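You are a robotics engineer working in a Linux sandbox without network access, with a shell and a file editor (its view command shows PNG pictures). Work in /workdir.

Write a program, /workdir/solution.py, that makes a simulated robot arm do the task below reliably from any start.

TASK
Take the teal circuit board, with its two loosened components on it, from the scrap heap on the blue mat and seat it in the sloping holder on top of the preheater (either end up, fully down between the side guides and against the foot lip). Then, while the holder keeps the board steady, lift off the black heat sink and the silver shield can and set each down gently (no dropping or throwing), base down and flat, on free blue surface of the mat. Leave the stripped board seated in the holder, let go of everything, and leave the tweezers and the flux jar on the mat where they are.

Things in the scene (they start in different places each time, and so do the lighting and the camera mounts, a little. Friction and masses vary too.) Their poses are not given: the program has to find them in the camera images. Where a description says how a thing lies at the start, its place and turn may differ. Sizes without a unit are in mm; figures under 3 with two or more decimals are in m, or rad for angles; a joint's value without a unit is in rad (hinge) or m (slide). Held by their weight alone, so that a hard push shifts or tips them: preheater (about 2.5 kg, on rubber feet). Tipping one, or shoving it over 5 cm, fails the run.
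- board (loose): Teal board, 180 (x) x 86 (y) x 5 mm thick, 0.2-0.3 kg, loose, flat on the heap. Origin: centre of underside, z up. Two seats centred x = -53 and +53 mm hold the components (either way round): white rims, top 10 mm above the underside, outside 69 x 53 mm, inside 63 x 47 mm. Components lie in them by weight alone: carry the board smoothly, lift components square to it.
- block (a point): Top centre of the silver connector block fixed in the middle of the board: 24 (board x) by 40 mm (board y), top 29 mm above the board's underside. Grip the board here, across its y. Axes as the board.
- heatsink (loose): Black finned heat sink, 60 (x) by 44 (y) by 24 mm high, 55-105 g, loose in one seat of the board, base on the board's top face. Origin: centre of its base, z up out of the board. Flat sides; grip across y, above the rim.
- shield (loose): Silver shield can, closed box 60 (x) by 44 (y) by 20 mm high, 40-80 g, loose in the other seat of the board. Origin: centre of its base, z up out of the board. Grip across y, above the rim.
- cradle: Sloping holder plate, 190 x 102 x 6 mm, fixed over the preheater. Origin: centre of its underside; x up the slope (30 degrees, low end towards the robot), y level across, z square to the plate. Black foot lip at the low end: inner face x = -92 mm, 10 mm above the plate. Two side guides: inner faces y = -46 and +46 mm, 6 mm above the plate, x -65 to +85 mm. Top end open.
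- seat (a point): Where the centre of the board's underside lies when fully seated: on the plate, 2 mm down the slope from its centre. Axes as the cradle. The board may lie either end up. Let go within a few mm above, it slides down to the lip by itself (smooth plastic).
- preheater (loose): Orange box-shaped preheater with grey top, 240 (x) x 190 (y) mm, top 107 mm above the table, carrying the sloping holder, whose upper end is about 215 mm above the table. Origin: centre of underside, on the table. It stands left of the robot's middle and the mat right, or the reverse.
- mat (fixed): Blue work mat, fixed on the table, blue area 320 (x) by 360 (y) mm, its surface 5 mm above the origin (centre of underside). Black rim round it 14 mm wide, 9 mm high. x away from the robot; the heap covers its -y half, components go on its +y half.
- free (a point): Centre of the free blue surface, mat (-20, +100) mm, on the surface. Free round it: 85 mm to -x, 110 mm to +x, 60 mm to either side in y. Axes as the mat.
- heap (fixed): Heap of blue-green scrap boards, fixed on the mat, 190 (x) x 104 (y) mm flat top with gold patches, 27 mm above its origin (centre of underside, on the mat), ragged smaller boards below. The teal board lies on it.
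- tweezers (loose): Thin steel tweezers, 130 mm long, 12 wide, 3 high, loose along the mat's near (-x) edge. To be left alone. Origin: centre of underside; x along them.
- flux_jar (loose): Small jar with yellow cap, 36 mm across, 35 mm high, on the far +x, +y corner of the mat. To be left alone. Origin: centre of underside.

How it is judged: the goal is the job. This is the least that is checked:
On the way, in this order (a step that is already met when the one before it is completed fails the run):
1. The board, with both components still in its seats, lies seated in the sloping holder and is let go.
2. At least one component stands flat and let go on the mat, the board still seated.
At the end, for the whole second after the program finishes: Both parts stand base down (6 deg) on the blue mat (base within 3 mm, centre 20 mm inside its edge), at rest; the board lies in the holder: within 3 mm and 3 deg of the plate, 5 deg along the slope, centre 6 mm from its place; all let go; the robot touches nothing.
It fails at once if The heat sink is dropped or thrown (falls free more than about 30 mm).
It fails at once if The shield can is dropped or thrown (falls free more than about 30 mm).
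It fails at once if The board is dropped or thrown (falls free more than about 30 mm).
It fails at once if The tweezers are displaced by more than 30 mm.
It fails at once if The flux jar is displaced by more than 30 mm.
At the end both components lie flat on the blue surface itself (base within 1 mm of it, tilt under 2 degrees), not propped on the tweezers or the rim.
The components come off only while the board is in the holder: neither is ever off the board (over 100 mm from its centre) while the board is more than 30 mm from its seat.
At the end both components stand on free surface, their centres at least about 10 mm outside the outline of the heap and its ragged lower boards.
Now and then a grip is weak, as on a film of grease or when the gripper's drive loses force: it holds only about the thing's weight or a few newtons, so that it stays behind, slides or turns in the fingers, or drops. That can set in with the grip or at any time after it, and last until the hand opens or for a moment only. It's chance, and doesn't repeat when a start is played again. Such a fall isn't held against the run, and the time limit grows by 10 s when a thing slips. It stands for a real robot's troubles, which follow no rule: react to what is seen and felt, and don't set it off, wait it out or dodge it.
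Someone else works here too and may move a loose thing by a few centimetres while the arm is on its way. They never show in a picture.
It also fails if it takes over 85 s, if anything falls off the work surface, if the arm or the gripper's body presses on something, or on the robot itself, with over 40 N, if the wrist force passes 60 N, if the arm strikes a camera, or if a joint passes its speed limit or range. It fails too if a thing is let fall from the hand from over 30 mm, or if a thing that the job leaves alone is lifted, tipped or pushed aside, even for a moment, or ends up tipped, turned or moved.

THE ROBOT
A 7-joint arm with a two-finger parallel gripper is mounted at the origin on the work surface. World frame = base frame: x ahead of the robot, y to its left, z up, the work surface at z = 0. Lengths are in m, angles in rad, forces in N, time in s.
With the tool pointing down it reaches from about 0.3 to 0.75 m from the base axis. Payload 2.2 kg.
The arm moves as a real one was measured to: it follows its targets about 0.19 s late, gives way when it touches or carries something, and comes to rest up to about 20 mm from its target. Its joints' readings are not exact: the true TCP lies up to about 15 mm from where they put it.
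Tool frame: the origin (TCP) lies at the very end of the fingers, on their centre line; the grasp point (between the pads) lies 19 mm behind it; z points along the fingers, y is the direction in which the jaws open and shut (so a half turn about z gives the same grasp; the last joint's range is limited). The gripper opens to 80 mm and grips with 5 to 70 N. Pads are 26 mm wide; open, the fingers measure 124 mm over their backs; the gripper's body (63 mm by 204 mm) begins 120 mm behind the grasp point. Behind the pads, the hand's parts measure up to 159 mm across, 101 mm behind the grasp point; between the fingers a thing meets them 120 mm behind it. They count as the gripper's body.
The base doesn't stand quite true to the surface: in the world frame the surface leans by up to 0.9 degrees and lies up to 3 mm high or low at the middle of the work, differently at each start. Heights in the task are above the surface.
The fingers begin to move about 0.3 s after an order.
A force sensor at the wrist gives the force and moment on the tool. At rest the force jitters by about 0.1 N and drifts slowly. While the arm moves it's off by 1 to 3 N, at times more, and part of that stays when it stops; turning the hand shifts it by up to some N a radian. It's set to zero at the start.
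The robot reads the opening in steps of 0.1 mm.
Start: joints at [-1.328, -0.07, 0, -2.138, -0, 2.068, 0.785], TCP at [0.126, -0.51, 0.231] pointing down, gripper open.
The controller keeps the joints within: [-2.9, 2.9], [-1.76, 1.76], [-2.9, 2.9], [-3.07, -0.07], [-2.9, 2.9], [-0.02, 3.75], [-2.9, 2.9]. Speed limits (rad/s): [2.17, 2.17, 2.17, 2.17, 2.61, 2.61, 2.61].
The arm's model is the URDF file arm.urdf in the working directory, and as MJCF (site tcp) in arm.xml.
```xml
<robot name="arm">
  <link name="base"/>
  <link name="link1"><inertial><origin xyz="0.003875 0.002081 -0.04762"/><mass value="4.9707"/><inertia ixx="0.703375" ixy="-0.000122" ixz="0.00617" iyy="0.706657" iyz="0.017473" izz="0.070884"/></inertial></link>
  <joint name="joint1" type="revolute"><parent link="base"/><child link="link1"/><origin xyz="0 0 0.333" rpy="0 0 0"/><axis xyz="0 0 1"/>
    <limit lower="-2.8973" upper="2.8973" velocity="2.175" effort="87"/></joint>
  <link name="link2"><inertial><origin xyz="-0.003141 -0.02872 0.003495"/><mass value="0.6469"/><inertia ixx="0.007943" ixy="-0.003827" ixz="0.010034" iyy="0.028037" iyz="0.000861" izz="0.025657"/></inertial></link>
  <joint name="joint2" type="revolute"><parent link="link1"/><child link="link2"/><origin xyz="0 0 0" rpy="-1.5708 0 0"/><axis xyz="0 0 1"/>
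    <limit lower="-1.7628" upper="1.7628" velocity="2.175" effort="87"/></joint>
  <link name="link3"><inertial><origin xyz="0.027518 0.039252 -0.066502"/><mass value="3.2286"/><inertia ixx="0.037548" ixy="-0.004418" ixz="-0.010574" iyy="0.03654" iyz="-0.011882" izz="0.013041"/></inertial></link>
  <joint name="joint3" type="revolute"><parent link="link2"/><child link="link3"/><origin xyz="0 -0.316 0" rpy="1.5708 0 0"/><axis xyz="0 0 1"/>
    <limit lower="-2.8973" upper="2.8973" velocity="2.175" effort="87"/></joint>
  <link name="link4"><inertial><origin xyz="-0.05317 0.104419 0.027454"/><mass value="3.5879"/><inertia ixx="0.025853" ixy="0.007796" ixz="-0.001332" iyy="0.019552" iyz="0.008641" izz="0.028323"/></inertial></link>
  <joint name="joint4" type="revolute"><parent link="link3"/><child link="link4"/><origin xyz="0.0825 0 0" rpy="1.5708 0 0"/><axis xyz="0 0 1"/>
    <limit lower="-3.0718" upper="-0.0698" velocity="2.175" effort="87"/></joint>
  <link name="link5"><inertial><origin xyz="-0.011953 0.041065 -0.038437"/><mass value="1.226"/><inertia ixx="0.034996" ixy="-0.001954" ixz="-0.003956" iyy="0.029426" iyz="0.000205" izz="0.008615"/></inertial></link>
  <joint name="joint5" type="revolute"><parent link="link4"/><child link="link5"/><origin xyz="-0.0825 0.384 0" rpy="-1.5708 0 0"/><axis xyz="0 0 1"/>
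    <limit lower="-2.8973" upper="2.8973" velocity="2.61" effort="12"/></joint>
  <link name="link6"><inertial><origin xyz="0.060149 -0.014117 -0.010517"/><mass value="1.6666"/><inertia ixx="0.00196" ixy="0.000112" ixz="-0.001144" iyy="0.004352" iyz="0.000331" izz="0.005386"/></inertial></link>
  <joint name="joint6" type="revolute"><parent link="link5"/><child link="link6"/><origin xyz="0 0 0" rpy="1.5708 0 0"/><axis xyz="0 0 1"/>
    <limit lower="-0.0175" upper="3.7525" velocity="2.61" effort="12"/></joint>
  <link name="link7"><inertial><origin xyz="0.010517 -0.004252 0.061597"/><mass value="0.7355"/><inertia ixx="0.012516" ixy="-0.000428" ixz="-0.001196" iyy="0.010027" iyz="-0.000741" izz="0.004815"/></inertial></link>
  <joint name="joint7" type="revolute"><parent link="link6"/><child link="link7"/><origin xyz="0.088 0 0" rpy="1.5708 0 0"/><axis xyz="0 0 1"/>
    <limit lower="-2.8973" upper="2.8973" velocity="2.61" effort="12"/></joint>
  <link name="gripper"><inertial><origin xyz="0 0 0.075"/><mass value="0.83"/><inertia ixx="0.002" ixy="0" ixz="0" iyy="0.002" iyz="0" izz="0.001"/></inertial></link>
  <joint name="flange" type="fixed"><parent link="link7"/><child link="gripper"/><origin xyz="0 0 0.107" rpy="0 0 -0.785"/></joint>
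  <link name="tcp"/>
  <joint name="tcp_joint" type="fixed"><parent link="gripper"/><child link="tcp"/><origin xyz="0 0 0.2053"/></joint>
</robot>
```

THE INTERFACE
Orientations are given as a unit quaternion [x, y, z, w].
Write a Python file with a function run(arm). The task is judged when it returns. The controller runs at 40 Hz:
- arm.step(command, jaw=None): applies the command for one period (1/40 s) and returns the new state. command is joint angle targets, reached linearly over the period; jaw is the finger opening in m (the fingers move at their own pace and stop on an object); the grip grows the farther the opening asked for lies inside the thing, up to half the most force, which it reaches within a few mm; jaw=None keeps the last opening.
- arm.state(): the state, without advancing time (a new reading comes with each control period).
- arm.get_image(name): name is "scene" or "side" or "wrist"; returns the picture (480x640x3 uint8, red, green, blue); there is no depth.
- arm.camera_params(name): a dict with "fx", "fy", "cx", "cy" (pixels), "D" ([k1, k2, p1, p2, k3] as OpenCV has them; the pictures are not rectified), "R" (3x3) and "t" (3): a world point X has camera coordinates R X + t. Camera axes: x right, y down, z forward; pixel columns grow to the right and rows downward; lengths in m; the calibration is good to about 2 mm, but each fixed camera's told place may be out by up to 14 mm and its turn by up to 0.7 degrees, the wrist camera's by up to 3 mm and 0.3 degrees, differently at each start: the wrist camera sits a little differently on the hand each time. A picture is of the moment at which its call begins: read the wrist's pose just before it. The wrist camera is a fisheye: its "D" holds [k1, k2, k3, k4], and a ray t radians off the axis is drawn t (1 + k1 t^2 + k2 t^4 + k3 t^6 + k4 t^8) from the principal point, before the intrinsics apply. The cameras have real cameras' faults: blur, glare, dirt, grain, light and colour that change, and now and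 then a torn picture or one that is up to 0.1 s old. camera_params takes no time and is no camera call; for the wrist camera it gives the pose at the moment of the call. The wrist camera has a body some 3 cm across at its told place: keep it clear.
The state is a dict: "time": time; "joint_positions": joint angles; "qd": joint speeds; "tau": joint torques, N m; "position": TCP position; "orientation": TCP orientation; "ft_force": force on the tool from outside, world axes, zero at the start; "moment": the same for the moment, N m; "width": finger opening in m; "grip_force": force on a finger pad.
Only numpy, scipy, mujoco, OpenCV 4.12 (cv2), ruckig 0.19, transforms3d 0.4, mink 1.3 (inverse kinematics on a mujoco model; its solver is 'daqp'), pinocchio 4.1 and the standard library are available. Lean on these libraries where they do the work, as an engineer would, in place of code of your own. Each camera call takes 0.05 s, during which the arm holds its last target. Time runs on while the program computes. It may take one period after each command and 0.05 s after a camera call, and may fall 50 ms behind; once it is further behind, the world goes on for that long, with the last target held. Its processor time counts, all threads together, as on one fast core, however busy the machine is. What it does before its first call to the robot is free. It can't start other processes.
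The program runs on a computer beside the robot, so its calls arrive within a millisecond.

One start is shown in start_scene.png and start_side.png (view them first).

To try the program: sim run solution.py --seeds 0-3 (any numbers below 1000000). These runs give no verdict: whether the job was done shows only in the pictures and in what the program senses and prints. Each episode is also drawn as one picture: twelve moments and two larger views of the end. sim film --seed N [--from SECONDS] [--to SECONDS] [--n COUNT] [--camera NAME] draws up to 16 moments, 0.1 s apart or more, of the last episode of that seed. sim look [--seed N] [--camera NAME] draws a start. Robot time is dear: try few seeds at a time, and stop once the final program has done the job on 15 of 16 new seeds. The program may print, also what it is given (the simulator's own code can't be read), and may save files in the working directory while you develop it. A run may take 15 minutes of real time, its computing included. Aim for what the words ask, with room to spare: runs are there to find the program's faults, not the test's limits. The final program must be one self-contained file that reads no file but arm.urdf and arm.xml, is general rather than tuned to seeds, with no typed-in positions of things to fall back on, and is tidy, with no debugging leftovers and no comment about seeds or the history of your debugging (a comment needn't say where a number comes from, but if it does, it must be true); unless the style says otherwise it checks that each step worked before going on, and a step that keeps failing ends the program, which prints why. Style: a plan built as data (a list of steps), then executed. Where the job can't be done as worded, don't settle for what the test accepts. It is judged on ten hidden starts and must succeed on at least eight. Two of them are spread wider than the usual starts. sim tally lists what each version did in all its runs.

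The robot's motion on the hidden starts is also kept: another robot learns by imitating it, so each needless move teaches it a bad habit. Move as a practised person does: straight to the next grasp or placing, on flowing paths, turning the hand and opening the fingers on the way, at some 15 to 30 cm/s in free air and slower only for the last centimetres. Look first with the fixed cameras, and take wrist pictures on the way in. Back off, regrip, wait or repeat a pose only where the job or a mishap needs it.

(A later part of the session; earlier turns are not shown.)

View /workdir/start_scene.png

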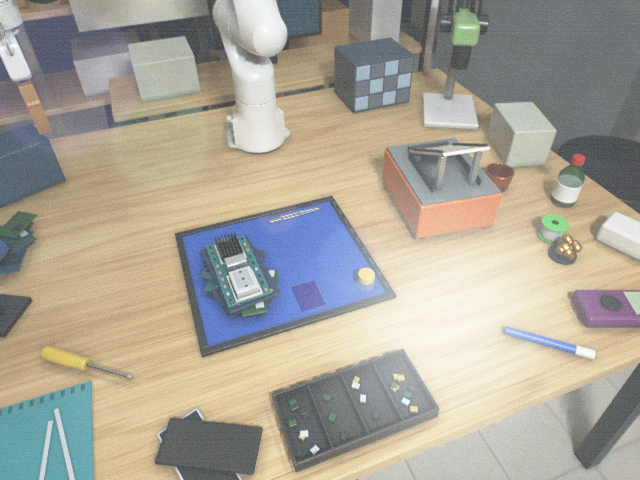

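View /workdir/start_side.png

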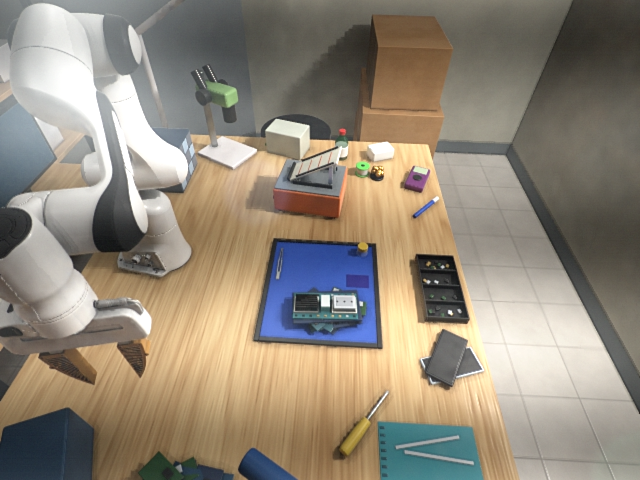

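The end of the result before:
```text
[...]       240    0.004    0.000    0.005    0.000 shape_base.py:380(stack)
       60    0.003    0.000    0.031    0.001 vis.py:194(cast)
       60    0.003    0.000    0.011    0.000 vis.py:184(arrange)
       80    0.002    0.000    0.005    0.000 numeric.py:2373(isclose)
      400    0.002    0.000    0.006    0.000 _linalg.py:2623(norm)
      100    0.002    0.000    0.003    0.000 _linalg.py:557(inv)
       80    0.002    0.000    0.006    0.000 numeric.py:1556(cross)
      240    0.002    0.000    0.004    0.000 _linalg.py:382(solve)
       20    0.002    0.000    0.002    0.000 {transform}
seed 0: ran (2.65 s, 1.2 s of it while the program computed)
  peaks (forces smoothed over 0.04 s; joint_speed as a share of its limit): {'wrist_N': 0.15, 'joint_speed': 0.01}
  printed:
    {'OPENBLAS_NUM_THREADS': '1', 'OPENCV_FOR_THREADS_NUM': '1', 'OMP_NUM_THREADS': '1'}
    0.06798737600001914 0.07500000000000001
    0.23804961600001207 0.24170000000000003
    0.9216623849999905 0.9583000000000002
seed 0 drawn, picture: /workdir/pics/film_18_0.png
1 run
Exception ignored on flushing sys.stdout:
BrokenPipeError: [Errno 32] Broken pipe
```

```bash
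cd /workdir; export OMP_NUM_THREADS=1; sed -i 's/(0, 5), BLUE, edges=False)/(0, 5), BLUE)/' dev/vis.py; cat > dev/t7.py <<'E'
from util import *
import vis
log,pics=pickle.load(open('data/ex0.pkl','rb'))
PP=[Picture(pics[i][3],pics[i][2],True,handT(pics[i][1]),pics[i][1]['width']) for i in (11,13,15,17,19,1)]
init=[shift(592,167.6,172,6.6),shift(593.5,167.4,177.3,6.9),shift(592.7,168.5,177.5,6.8),shift(592,167.6,172,6.6),shift(590,168,172,6.6),shift(588,166,172,6.6)]
def build(p):
    B=shift(4.73+p['dx'],0,-p['h'])
    vis.SHAPES['holder']=[box(pm(120),pm(95),(p['feet'],p['ot']),ORANGE,B),box(pm(120-p['in']),pm(95-p['in']),(p['ot'],107),GREY,B),
    box(pm(95),pm(51),(0,6),CREAM,CRADLE),box((-92-p['lip'],-92),pm(p['lw']),(0,16),BLACK,CRADLE),
    *[box((-65,85),(s*46,s*(46+p['g'])),(6,12),BLACK,CRADLE) for s in(-1,1)],*[box(pm(1,x*p['rs']),pm(p['rw']),(6,6.2),RED,CRADLE) for x in(-1.5,-.5,.5,1.5)]]
    return Vision()
def ev(p,pr=False):
    V=build(p);o=[];ims=[]
    for pic,T in zip(PP,init):
        poses=dict(mat=shift(520,-194,7,-4.2),holder=T)
        for _ in range(2): poses['holder'],sh=V.fit(pic,poses,'holder',T,[.05,.05,.02,.02,.02,.3])
        l,r,w,st,_=V.last;o.append(np.mean(np.where(w>0,np.exp(-r**2/.5),0)))
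        if pr: print(show(poses['holder']),sh,st[6]);ims.append(overlay(V,pic,poses,['holder'],4,(660,1000)))
    if pr: montage(ims,3)
    return np.mean(o)
p=dict(dx=-15,h=166.5,feet=6,ot=104,lip=6,lw=51,g=5.2,rs=40,rw=35);p['in']=4
for it in range(2):
  for k,vals in dict(dx=np.arange(-20,-9,1),h=np.arange(162,172,1),ot=[98,100,102,103,104,105,106],feet=[0,3,6,8,10,12],lip=[4,5,6,7,8,10],g=[4,4.5,5.01,5.5,6,7],rs=[39,39.5,40,40.5,41],**{'in':[1,2,3,4,5,6]}).items():
    sc=[ev({**p,k:v}) for v in vals];p[k]=vals[np.argmax(sc)];print(k,p[k],np.array(sc)*100)
ev(p,True)
E
python dev/t7.py
```

View /workdir/pics/o.png

```text
dx -14 [43.1 44.2 46.4 48.4 50.  50.5 51.2 48.6 44.7 43.3 41.6]
h 166 [47.  48.2 49.9 50.2 51.3 50.3 48.7 47.  45.3 44.2]
ot 104 [46.3 46.7 48.2 49.1 51.3 50.  50.5]
feet 6 [50.7 51.3 51.3 50.9 50.3 50.2]
lip 6 [50.2 50.6 51.3 49.6 49.  49.8]
g 5.5 [50.3 49.6 51.  51.5 51.4 49.9]
rs 40 [45.6 48.7 51.5 50.6 47.8]
in 4 [49.1 47.2 46.3 51.5 49.  48.7]
dx -14 [43.6 44.8 46.3 48.8 49.7 51.3 51.5 49.  45.1 43.5 42.1]
h 166 [47.2 47.8 50.1 50.4 51.5 50.9 49.2 47.3 45.4 44.5]
ot 104 [46.4 47.  48.4 49.4 51.5 50.2 50.8]
feet 6 [50.8 51.4 51.5 51.1 50.5 50.4]
lip 6 [50.7 51.1 51.5 50.  48.8 50.7]
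g 5.5 [50.3 49.6 51.  51.5 51.4 49.9]
rs 40 [45.6 48.7 51.5 50.6 47.8]
in 4 [49.1 47.2 46.3 51.5 49.  48.7]
[591.1 166.7 173.6   6.8   1.2   0. ] 0.6851851851851852 0.31751410697061677
[593.8 167.4 176.7   6.8  -0.2   0.6] 0.7051886792452831 -0.804491791223102
[593.  168.2 176.8   6.8  -0.6   0.6] 0.6812865497076024 -0.9962229567939095
[590.9 166.8 174.1   6.8   1.1   0.1] 0.6808510638297872 0.24441285656903447
[585.8 166.  176.2   7.3  -0.2  -0.4] 0.5933503836317136 -0.2776205177450058
[582.4 164.1 172.7   7.3   0.3  -0.7] 0.6397228637413395 0.30105312541462476
```

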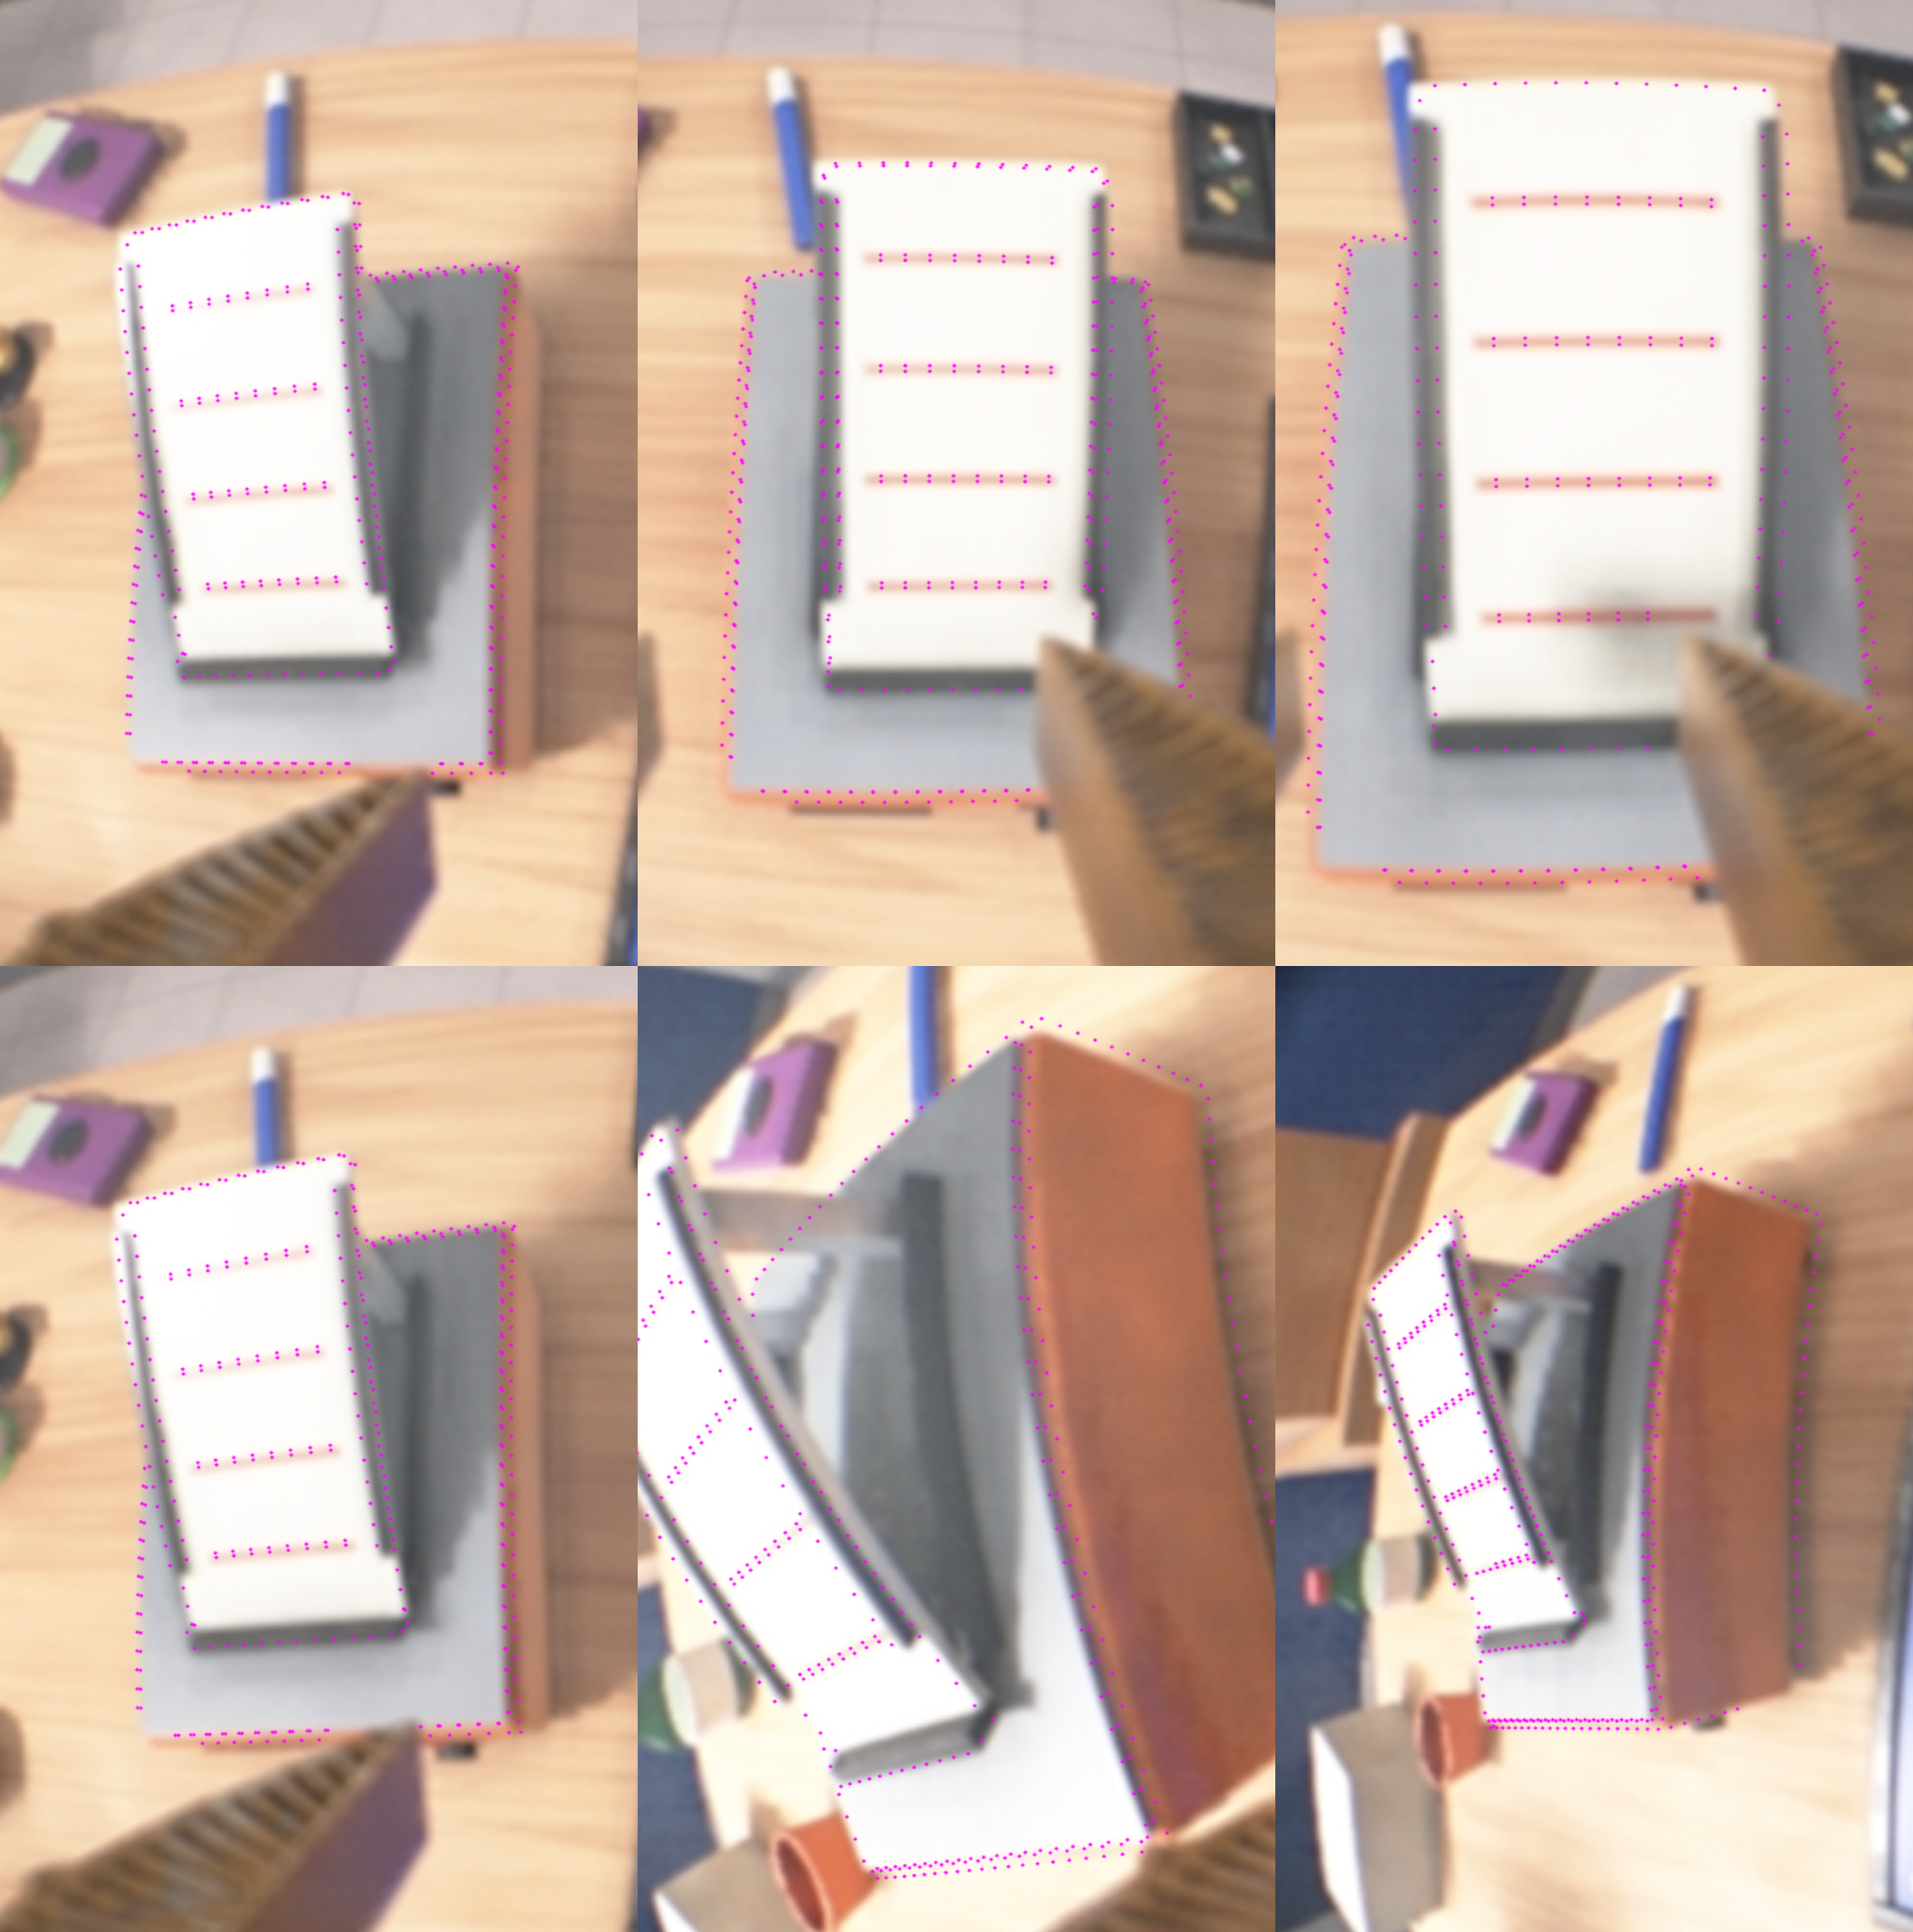

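```bash
cd /workdir; export OMP_NUM_THREADS=1; python - <<'E'
s=open('dev/vis.py').read()
s=s.replace("BOX = shift(4.7, 0,","BOX = shift(-10, 0,")
s=s.replace("box((-98, -92), pm(51), (0, 16), BLACK","box((-98, -92), pm(51), (6, 16), BLACK")
a=s.index("        side = np.cross(along, rays)");b=s.index("        tangent = picture")
s=s[:a]+'''        side = np.cross(along, rays)
        side *= (distance / picture.focal / np.linalg.norm(side, axis=1))[:, None]
        geom, hits, colours = self.cast(picture, (points + side * ACROSS[:, None, None]).reshape(-1, 3))
        n, beside = len(local), slice(len(ACROSS) // 2 - 1, len(ACROSS) // 2 + 1)
        nearer = distance - np.linalg.norm(hits - picture.eye, axis=1).reshape(-1, n)[beside]
        own = geom.reshape(-1, n)[beside] == owner + self.first[name]
        rises = np.diff((colours @ self.CHANNELS.T).reshape(-1, n, 3), axis=0)
        contrast = rises[len(rises) // 2]
        strength = np.linalg.norm(contrast, axis=1)
        # Blur lets neighbouring edges shift and weaken each other: predict where each one peaks.
        slope = BLURRED @ np.einsum('knc,nc->kn', rises, contrast / (strength[:, None] + 1e-9))
        lean = LEANS[np.nan_to_num(slope).argmax(0)]
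        pixels = picture.project(points)
        keep = (own.any(0) & (nearer.max(0) < 0.02 * distance) & picture.shows(pixels)
                & (strength > 35) & (slope.max(0) > 30) & (np.abs(lean) < 1.1))
'''+s[b:]
s=s.replace("return local[keep], normal[keep], contrast[keep]","return local[keep], normal[keep], contrast[keep], lean[keep]")
s=s.replace("local, normal, contrast = self.vis","local, normal, contrast, lean = self.vis")
s=s.replace("place = offsets[2:-2] + 0.5","place = offsets[2:-2] - lean[:, None] + 0.5")
s=s.replace("NUDGE = np","""ACROSS = np.arange(-4.5, 5) * 0.75      # pixels across an edge at which the model is sampled
LEANS = np.linspace(-1.2, 1.2, 25)
BLURRED = np.exp(-(LEANS[:, None] - (ACROSS[1:] + ACROSS[:-1]) / 2) ** 2 / (2 * 1.3 ** 2))
NUDGE = np""",1)
s=s.replace("def scan(self","def correlate(self").replace("returns the best pose and its correlation","returns how well the colours then agree")
s=s.replace("            return T, 0.\n        expected","            return np.zeros(len(steps))\n        expected")
s=s.replace("        score = seen @ expected /","        return seen @ expected /")
s=s.replace("        return trials[score.argmax()], float(score.max())\n",'''
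    def scan(self, pictures, poses, name, steps, blur, count=18):
        """The best of the poses reached by `steps`, and its mean correlation in the pictures."""
        score = np.mean([self.correlate(p, poses, name, steps, blur, count) for p in pictures], 0)
        return (poses[name] @ steps[score.argmax()], score.max()) if score.max() > 0 else (poses[name], 0.)
''')
s=s.replace("""        image = cv2.blur(self.image, (blur, blur)) if blur > 1 else self.image
        return cv2.remap(image,""","""        if blur not in self.blurred:
            self.blurred[blur] = cv2.blur(self.image, (blur, blur))
        return cv2.remap(self.blurred[blur],""").replace("blur=0):","blur=1):").replace("        self.focal =","        self.blurred = {1: self.image}\n        self.focal =")
open('dev/vis.py','w').write(s)
E
sed -i 's/l,no,c=/l,no,c,_=/' dev/util.py; sed -i 's/(0,16),BLACK/(6,16),BLACK/' dev/t7.py; python dev/t7.py | tail -14
cat > dev/t8.py <<'E'
from util import *
V=Vision();ims=[]
for sd in range(16):
    d=pickle.load(open(f'data/s{sd}.pkl','rb'));H=handT(d['state']);t=time.perf_counter()
    P=[Picture(d[n][0],d[n+'_p'],False,H,.08) for n in('scene','side')]
    poses={};out=''
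    G=grid((60,20),(60,20),yaw=(30,15));F=grid((20,5),(20,5),yaw=(9,3))
    for n,z in(('mat',0),('holder',SEAT_HEIGHT)):
        r=sorted([V.scan(P,{**poses,n:shift(x,y,z)},n,G,9,14) for x in(410,550,690) for y in range(-420,421,140)],key=lambda a:-a[1])
        poses[n]=r[0][0];sec=max(s for T,s in r if np.linalg.norm((T-r[0][0])[:3,3])>.1)
        poses[n],s2=V.scan(P,poses,n,F,5);out+=f' {n} {show(poses[n])[[0,1,3]]} {r[0][1]:.2f} {sec:.2f} {s2:.2f}'
    rel=[]
    for p in P:
        q=dict(poses)
        for n in('mat','holder'):
            q[n],_=V.scan([p],q,n,F,3);q[n],sh=V.fit(p,q,n,q[n],[.05,.05,.0005,.001,.001,.3]);out+=' %.2f'%sh
        r=[]
        for o in(1,-1):
            B=q['mat']@HEAP@shift(z=27)
            for g,bl in((grid((48,6),(42,6),yaw=(28,7)),3),(grid((6,2),(6,2),yaw=(6,2)),1)):
                w={**q,'board':B,'heatsink':B@shift(-53*o,0,5),'shield':B@shift(53*o,0,5)};B,s=V.scan([p],w,'board',g,bl)
            r.append((s,o,B))
        r.sort(key=lambda a:-a[0]);q['board']=r[0][2]
        out+=f"\n      {show(q['mat'])[[0,1,3]]} {show(q['holder'])[[0,1,3]]} {r[0][1]} {r[0][0]:.2f} {r[1][0]:.2f} {show(inv(q['mat'])@q['board'])[[0,1,3]]}"
        if p is P[1]: ims.append(overlay(V,p,q,['mat','holder','board'],1.5,(450,480)))
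    print(sd,'%.2f'%(time.perf_counter()-t),out)
montage(ims,4)
E
python dev/t8.py
```

View /workdir/pics/o.png

```text
dx -13 [47.1 47.3 47.9 47.6 49.6 53.8 56.2 56.3 53.2 49.8 47.4]
h 164 [55.3 55.9 56.4 56.3 55.6 54.1 53.4 53.6 53.  53.2]
ot 104 [53.9 55.4 54.  55.4 56.4 55.7 54. ]
feet 6 [55.3 56.1 56.4 55.9 55.2 55.2]
lip 7 [54.  54.7 56.3 56.4 55.3 54. ]
g 4 [56.4 55.8 55.2 54.6 54.6 54.5]
rs 40.5 [51.4 55.1 56.4 56.5 54.1]
in 4 [52.2 54.2 54.7 56.5 53.6 49.1]
[589.  166.1 173.3   6.9   0.7   0.4] 0.7060439560439561 -0.026047727825091026
[594.2 167.1 175.1   7.1   1.1   0.9] 0.7438692098092643 -0.2543323808384734
[594.1 167.9 174.6   7.    1.    0.7] 0.7123287671232876 -0.28283241145256954
[589.  166.4 173.2   7.    0.8   0.4] 0.7225433526011561 -0.03580690187026103
[586.7 163.4 176.3   7.1  -0.   -0.4] 0.5789473684210527 0.3722090601124197
[581.9 160.2 174.2   7.2   0.1  -0.5] 0.7583547557840618 0.3052896487021142
0 0.52  mat [ 500. -190.   -6.] 0.72 0.33 0.78 holder [580. 165.   0.] 0.60 0.36 0.62 0.48 0.59
      [ 495.3 -188.1   -5.6] [565.  178.3   5.3] 1 0.75 0.53 [ 11.4 -78.3  16. ] 0.88 0.66
      [ 503.7 -189.    -5.8] [583.7 168.    4.9] 1 0.71 0.50 [ 18.1 -79.5  18. ]
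1 0.49  mat [520. 130.   3.] 0.71 0.31 0.75 holder [ 510. -270.    0.] 0.59 0.44 0.66 0.91 0.50
      [526.3 139.3   5.3] [ 513.3 -263.8   -2.2] -1 0.56 0.21 [-20.8 -87.6 -19. ] 0.75 0.73
      [518.3 129.2   5.1] [ 498.1 -271.    -3.4] -1 0.72 0.40 [-24.4 -86.5 -14. ]
2 0.50  mat [ 525. -155.   -3.] 0.73 0.30 0.77 holder [440. 250.  -3.] 0.55 0.43 0.61 0.64 0.76
      [ 519.8 -146.1   -4.3] [438.7 258.3  -9.7] -1 0.75 0.40 [ 14. -91.   5.] 0.92 0.78
      [ 531.  -151.4   -4.4] [451.5 258.   -9.5] -1 0.67 0.43 [ 12. -87.   4.]
3 0.45  mat [590. 170.   0.] 0.76 0.32 0.77 holder [ 613.5 -306.1   -9. ] 0.57 0.46 0.64 0.56 0.51
      [585.9 174.9   1.3] [ 612.2 -303.2   -7.5] 1 0.60 0.47 [ -9.8 -83.   -7. ] 0.65 0.71
      [592.2 170.    0.8] [ 608.9 -307.    -8.2] 1 0.69 0.33 [-24. -85.  -4.]
4 0.50  mat [ 550. -235.   -3.] 0.66 0.27 0.69 holder [475. 300.   0.] 0.53 0.39 0.56 0.63 0.68
      [ 542.3 -231.6   -4.6] [462.6 315.4  -7.8] -1 0.58 0.10 [  1.8 -77.    7. ] 0.99 0.79
      [ 549.3 -235.7   -4.6] [477.2 305.1  -7.5] -1 0.76 0.38 [  8. -73.   5.]
5 0.51  mat [550. 185.  -3.] 0.64 0.23 0.63 holder [ 503.9 -243.5  -12. ] 0.57 0.40 0.59 0.85 0.77
      [549.4 179.   -1.7] [ 506.3 -248.1  -10.1] 1 0.68 0.37 [ 38. -79.  -3.] 0.71 0.66
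      [548.1 187.9  -2.3] [ 497.4 -242.2  -10.1] 1 0.60 0.41 [ 40. -73.   0.]
6 0.50  mat [ 500. -105.    0.] 0.72 0.30 0.77 holder [525. 290.   0.] 0.58 0.41 0.60 0.98 0.82
      [ 495.1 -112.    -0.9] [518.3 284.9  -3.6] -1 0.52 0.18 [-14.6 -93.3 -21. ] 0.99 0.79
      [ 500.6 -100.    -1.8] [529.7 296.5  -4.1] -1 0.69 0.30 [-14.1 -91.7 -23. ]
7 0.53  mat [425. 295.  -3.] 0.82 0.43 0.86 holder [ 580. -145.    6.] 0.61 0.51 0.67 0.66 0.71
      [422.9 295.9  -3. ] [ 577.5 -141.3    7.1] 1 0.74 0.49 [ -0.2 -86.7  -1. ] 0.97 0.83
      [427.5 293.5  -2.7] [ 579.4 -144.     8.1] 1 0.75 0.42 [ -4. -89.   2.]
8 0.52  mat [575. -90.   3.] 0.72 0.32 0.73 holder [495. 240.  -3.] 0.55 0.43 0.55 0.66 0.70
      [598.  -76.3   3.2] [501.8 236.4  -4.8] 1 0.72 0.56 [ -8.5 -87.4 -14. ] 0.96 0.84
      [573.6 -90.5   3.1] [467.9 227.8  -3.5] 1 0.74 0.35 [ -6.4 -86.5 -16. ]
9 0.50  mat [560. 190.   3.] 0.68 0.37 0.72 holder [ 560. -200.    3.] 0.52 0.39 0.65 0.84 0.64
      [564.9 191.1   3.2] [ 556.4 -198.4    9.1] -1 0.67 0.33 [  3.  -81.1 -16. ] 0.83 0.87
      [559.8 188.9   3.7] [ 552.9 -201.4    9.4] -1 0.71 0.45 [  3.5 -81.4 -16. ]
10 0.55  mat [ 560. -205.   -3.] 0.75 0.33 0.80 holder [517.8 247.1  12. ] 0.53 0.37 0.57 0.92 0.72
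      [ 561.4 -208.2   -4. ] [518.7 238.    8. ] -1 0.72 0.31 [ 32. -79.  -5.] 0.91 0.73
      [ 552.3 -202.9   -3.9] [512.1 253.5   7.5] -1 0.72 0.49 [ 32.5 -75.   -5. ]
11 0.50  mat [ 400. -275.   -6.] 0.70 0.29 0.74 holder [510. 290.  -9.] 0.58 0.46 0.59 0.95 0.72
      [ 392.  -283.8   -5.1] [511.8 289.   -9.2] -1 0.69 0.23 [  0.  -97.2   7. ] 0.91 0.81
      [ 401.5 -272.    -5.1] [511.1 309.4  -7.8] -1 0.73 0.22 [  2.5 -95.    9. ]
12 0.51  mat [475. 115.  -3.] 0.74 0.39 0.74 holder [ 630. -245.   -3.] 0.53 0.42 0.58 0.55 0.40
      [494.3 113.6  -3.9] [ 633.4 -243.3   -7.8] 1 0.71 0.47 [ 20. -97. -12.] 0.96 0.89
      [468.2 121.   -3.1] [ 614.4 -233.2   -7.7] 1 0.78 0.33 [ 15.5 -93.4 -12. ]
13 0.51  mat [540. 200.  -3.] 0.81 0.37 0.83 holder [ 568.7 -284.8  -12. ] 0.62 0.45 0.66 0.97 0.59
      [544.1 198.5  -2.8] [ 567.1 -283.2  -11.1] 1 0.66 0.43 [ 30.1 -84.5 -14. ] 0.93 0.92
      [534.8 201.8  -2.7] [ 558.6 -286.   -11.8] 1 0.66 0.33 [ 32. -85.  -9.]
14 0.51  mat [460. 270.   3.] 0.80 0.27 0.84 holder [ 515. -165.    3.] 0.66 0.48 0.68 0.97 0.83
      [458.3 284.6   4.7] [ 512.7 -157.6    5.2] 1 0.78 0.49 [ 10. -85.   0.] 0.84 0.87
      [460.7 261.    4.8] [ 511.6 -173.4    5.5] 1 0.76 0.36 [  6. -83.   0.]
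15 0.49  mat [ 545. -210.   -6.] 0.81 0.35 0.86 holder [455. 220.   0.] 0.58 0.40 0.63 0.46 0.83
      [ 547.4 -207.1   -5.6] [459.1 218.7  -3.6] -1 0.73 0.41 [ 40. -95.   0.] 0.84 0.88
      [ 536.4 -213.8   -5.6] [449.9 218.1  -4.1] -1 0.77 0.50 [ 40. -91.   0.]
```

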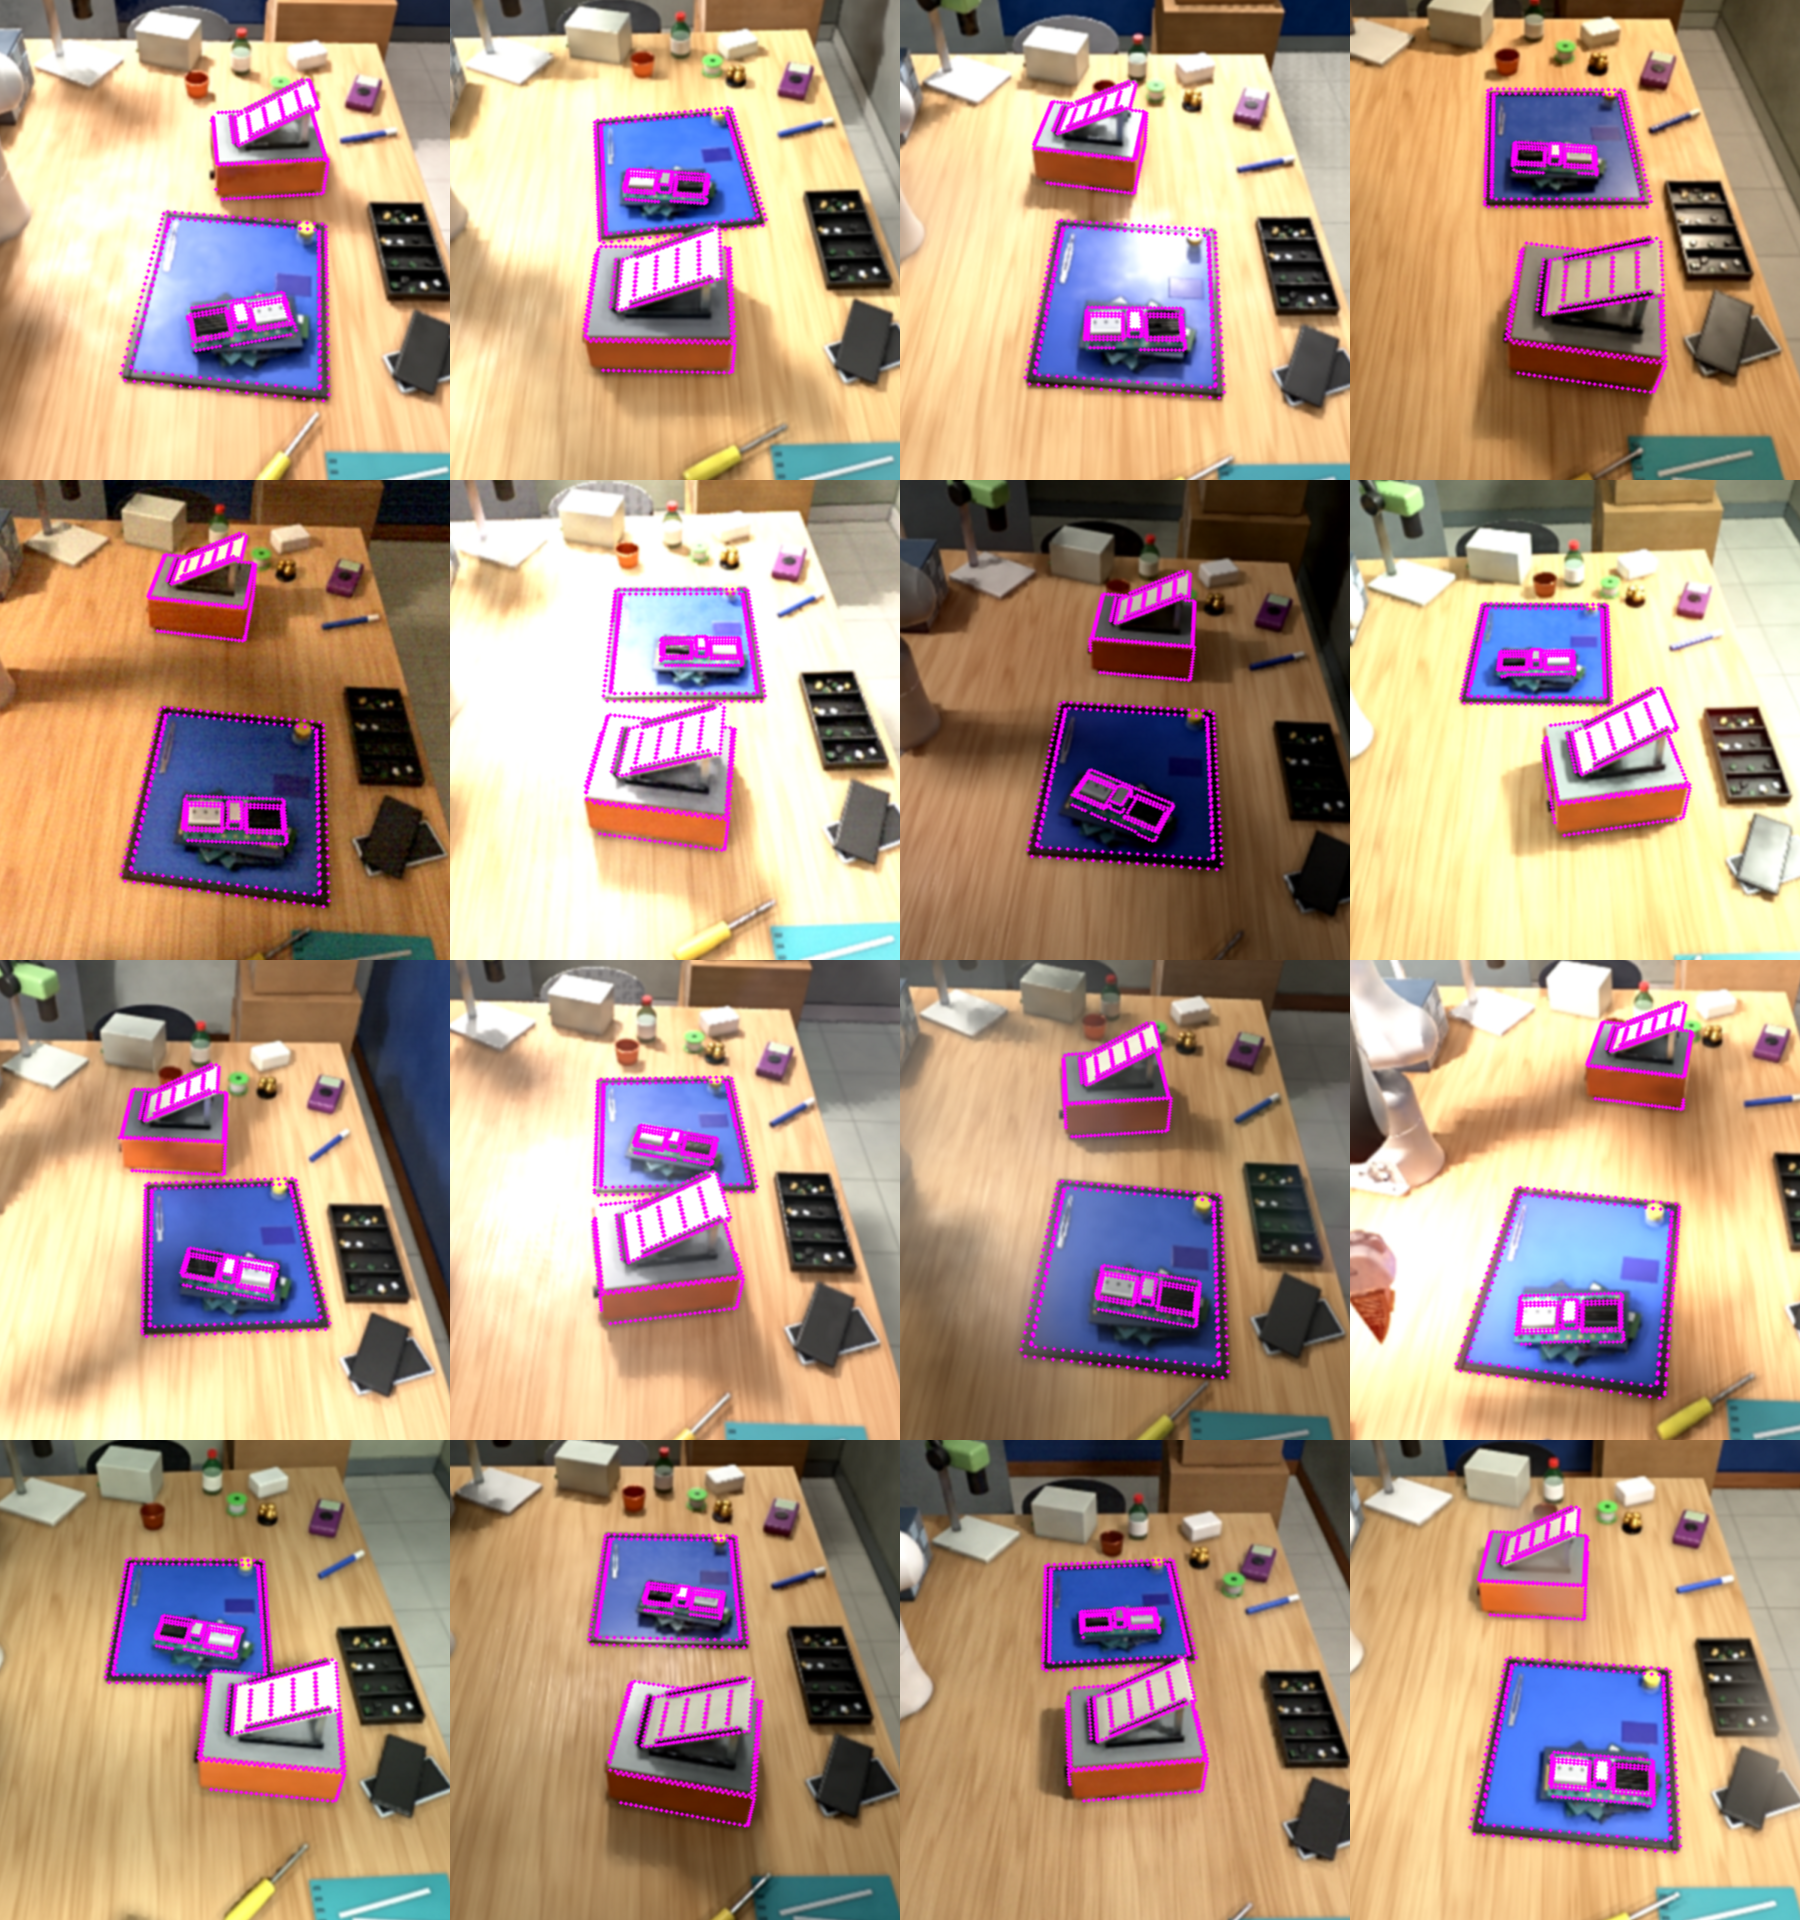

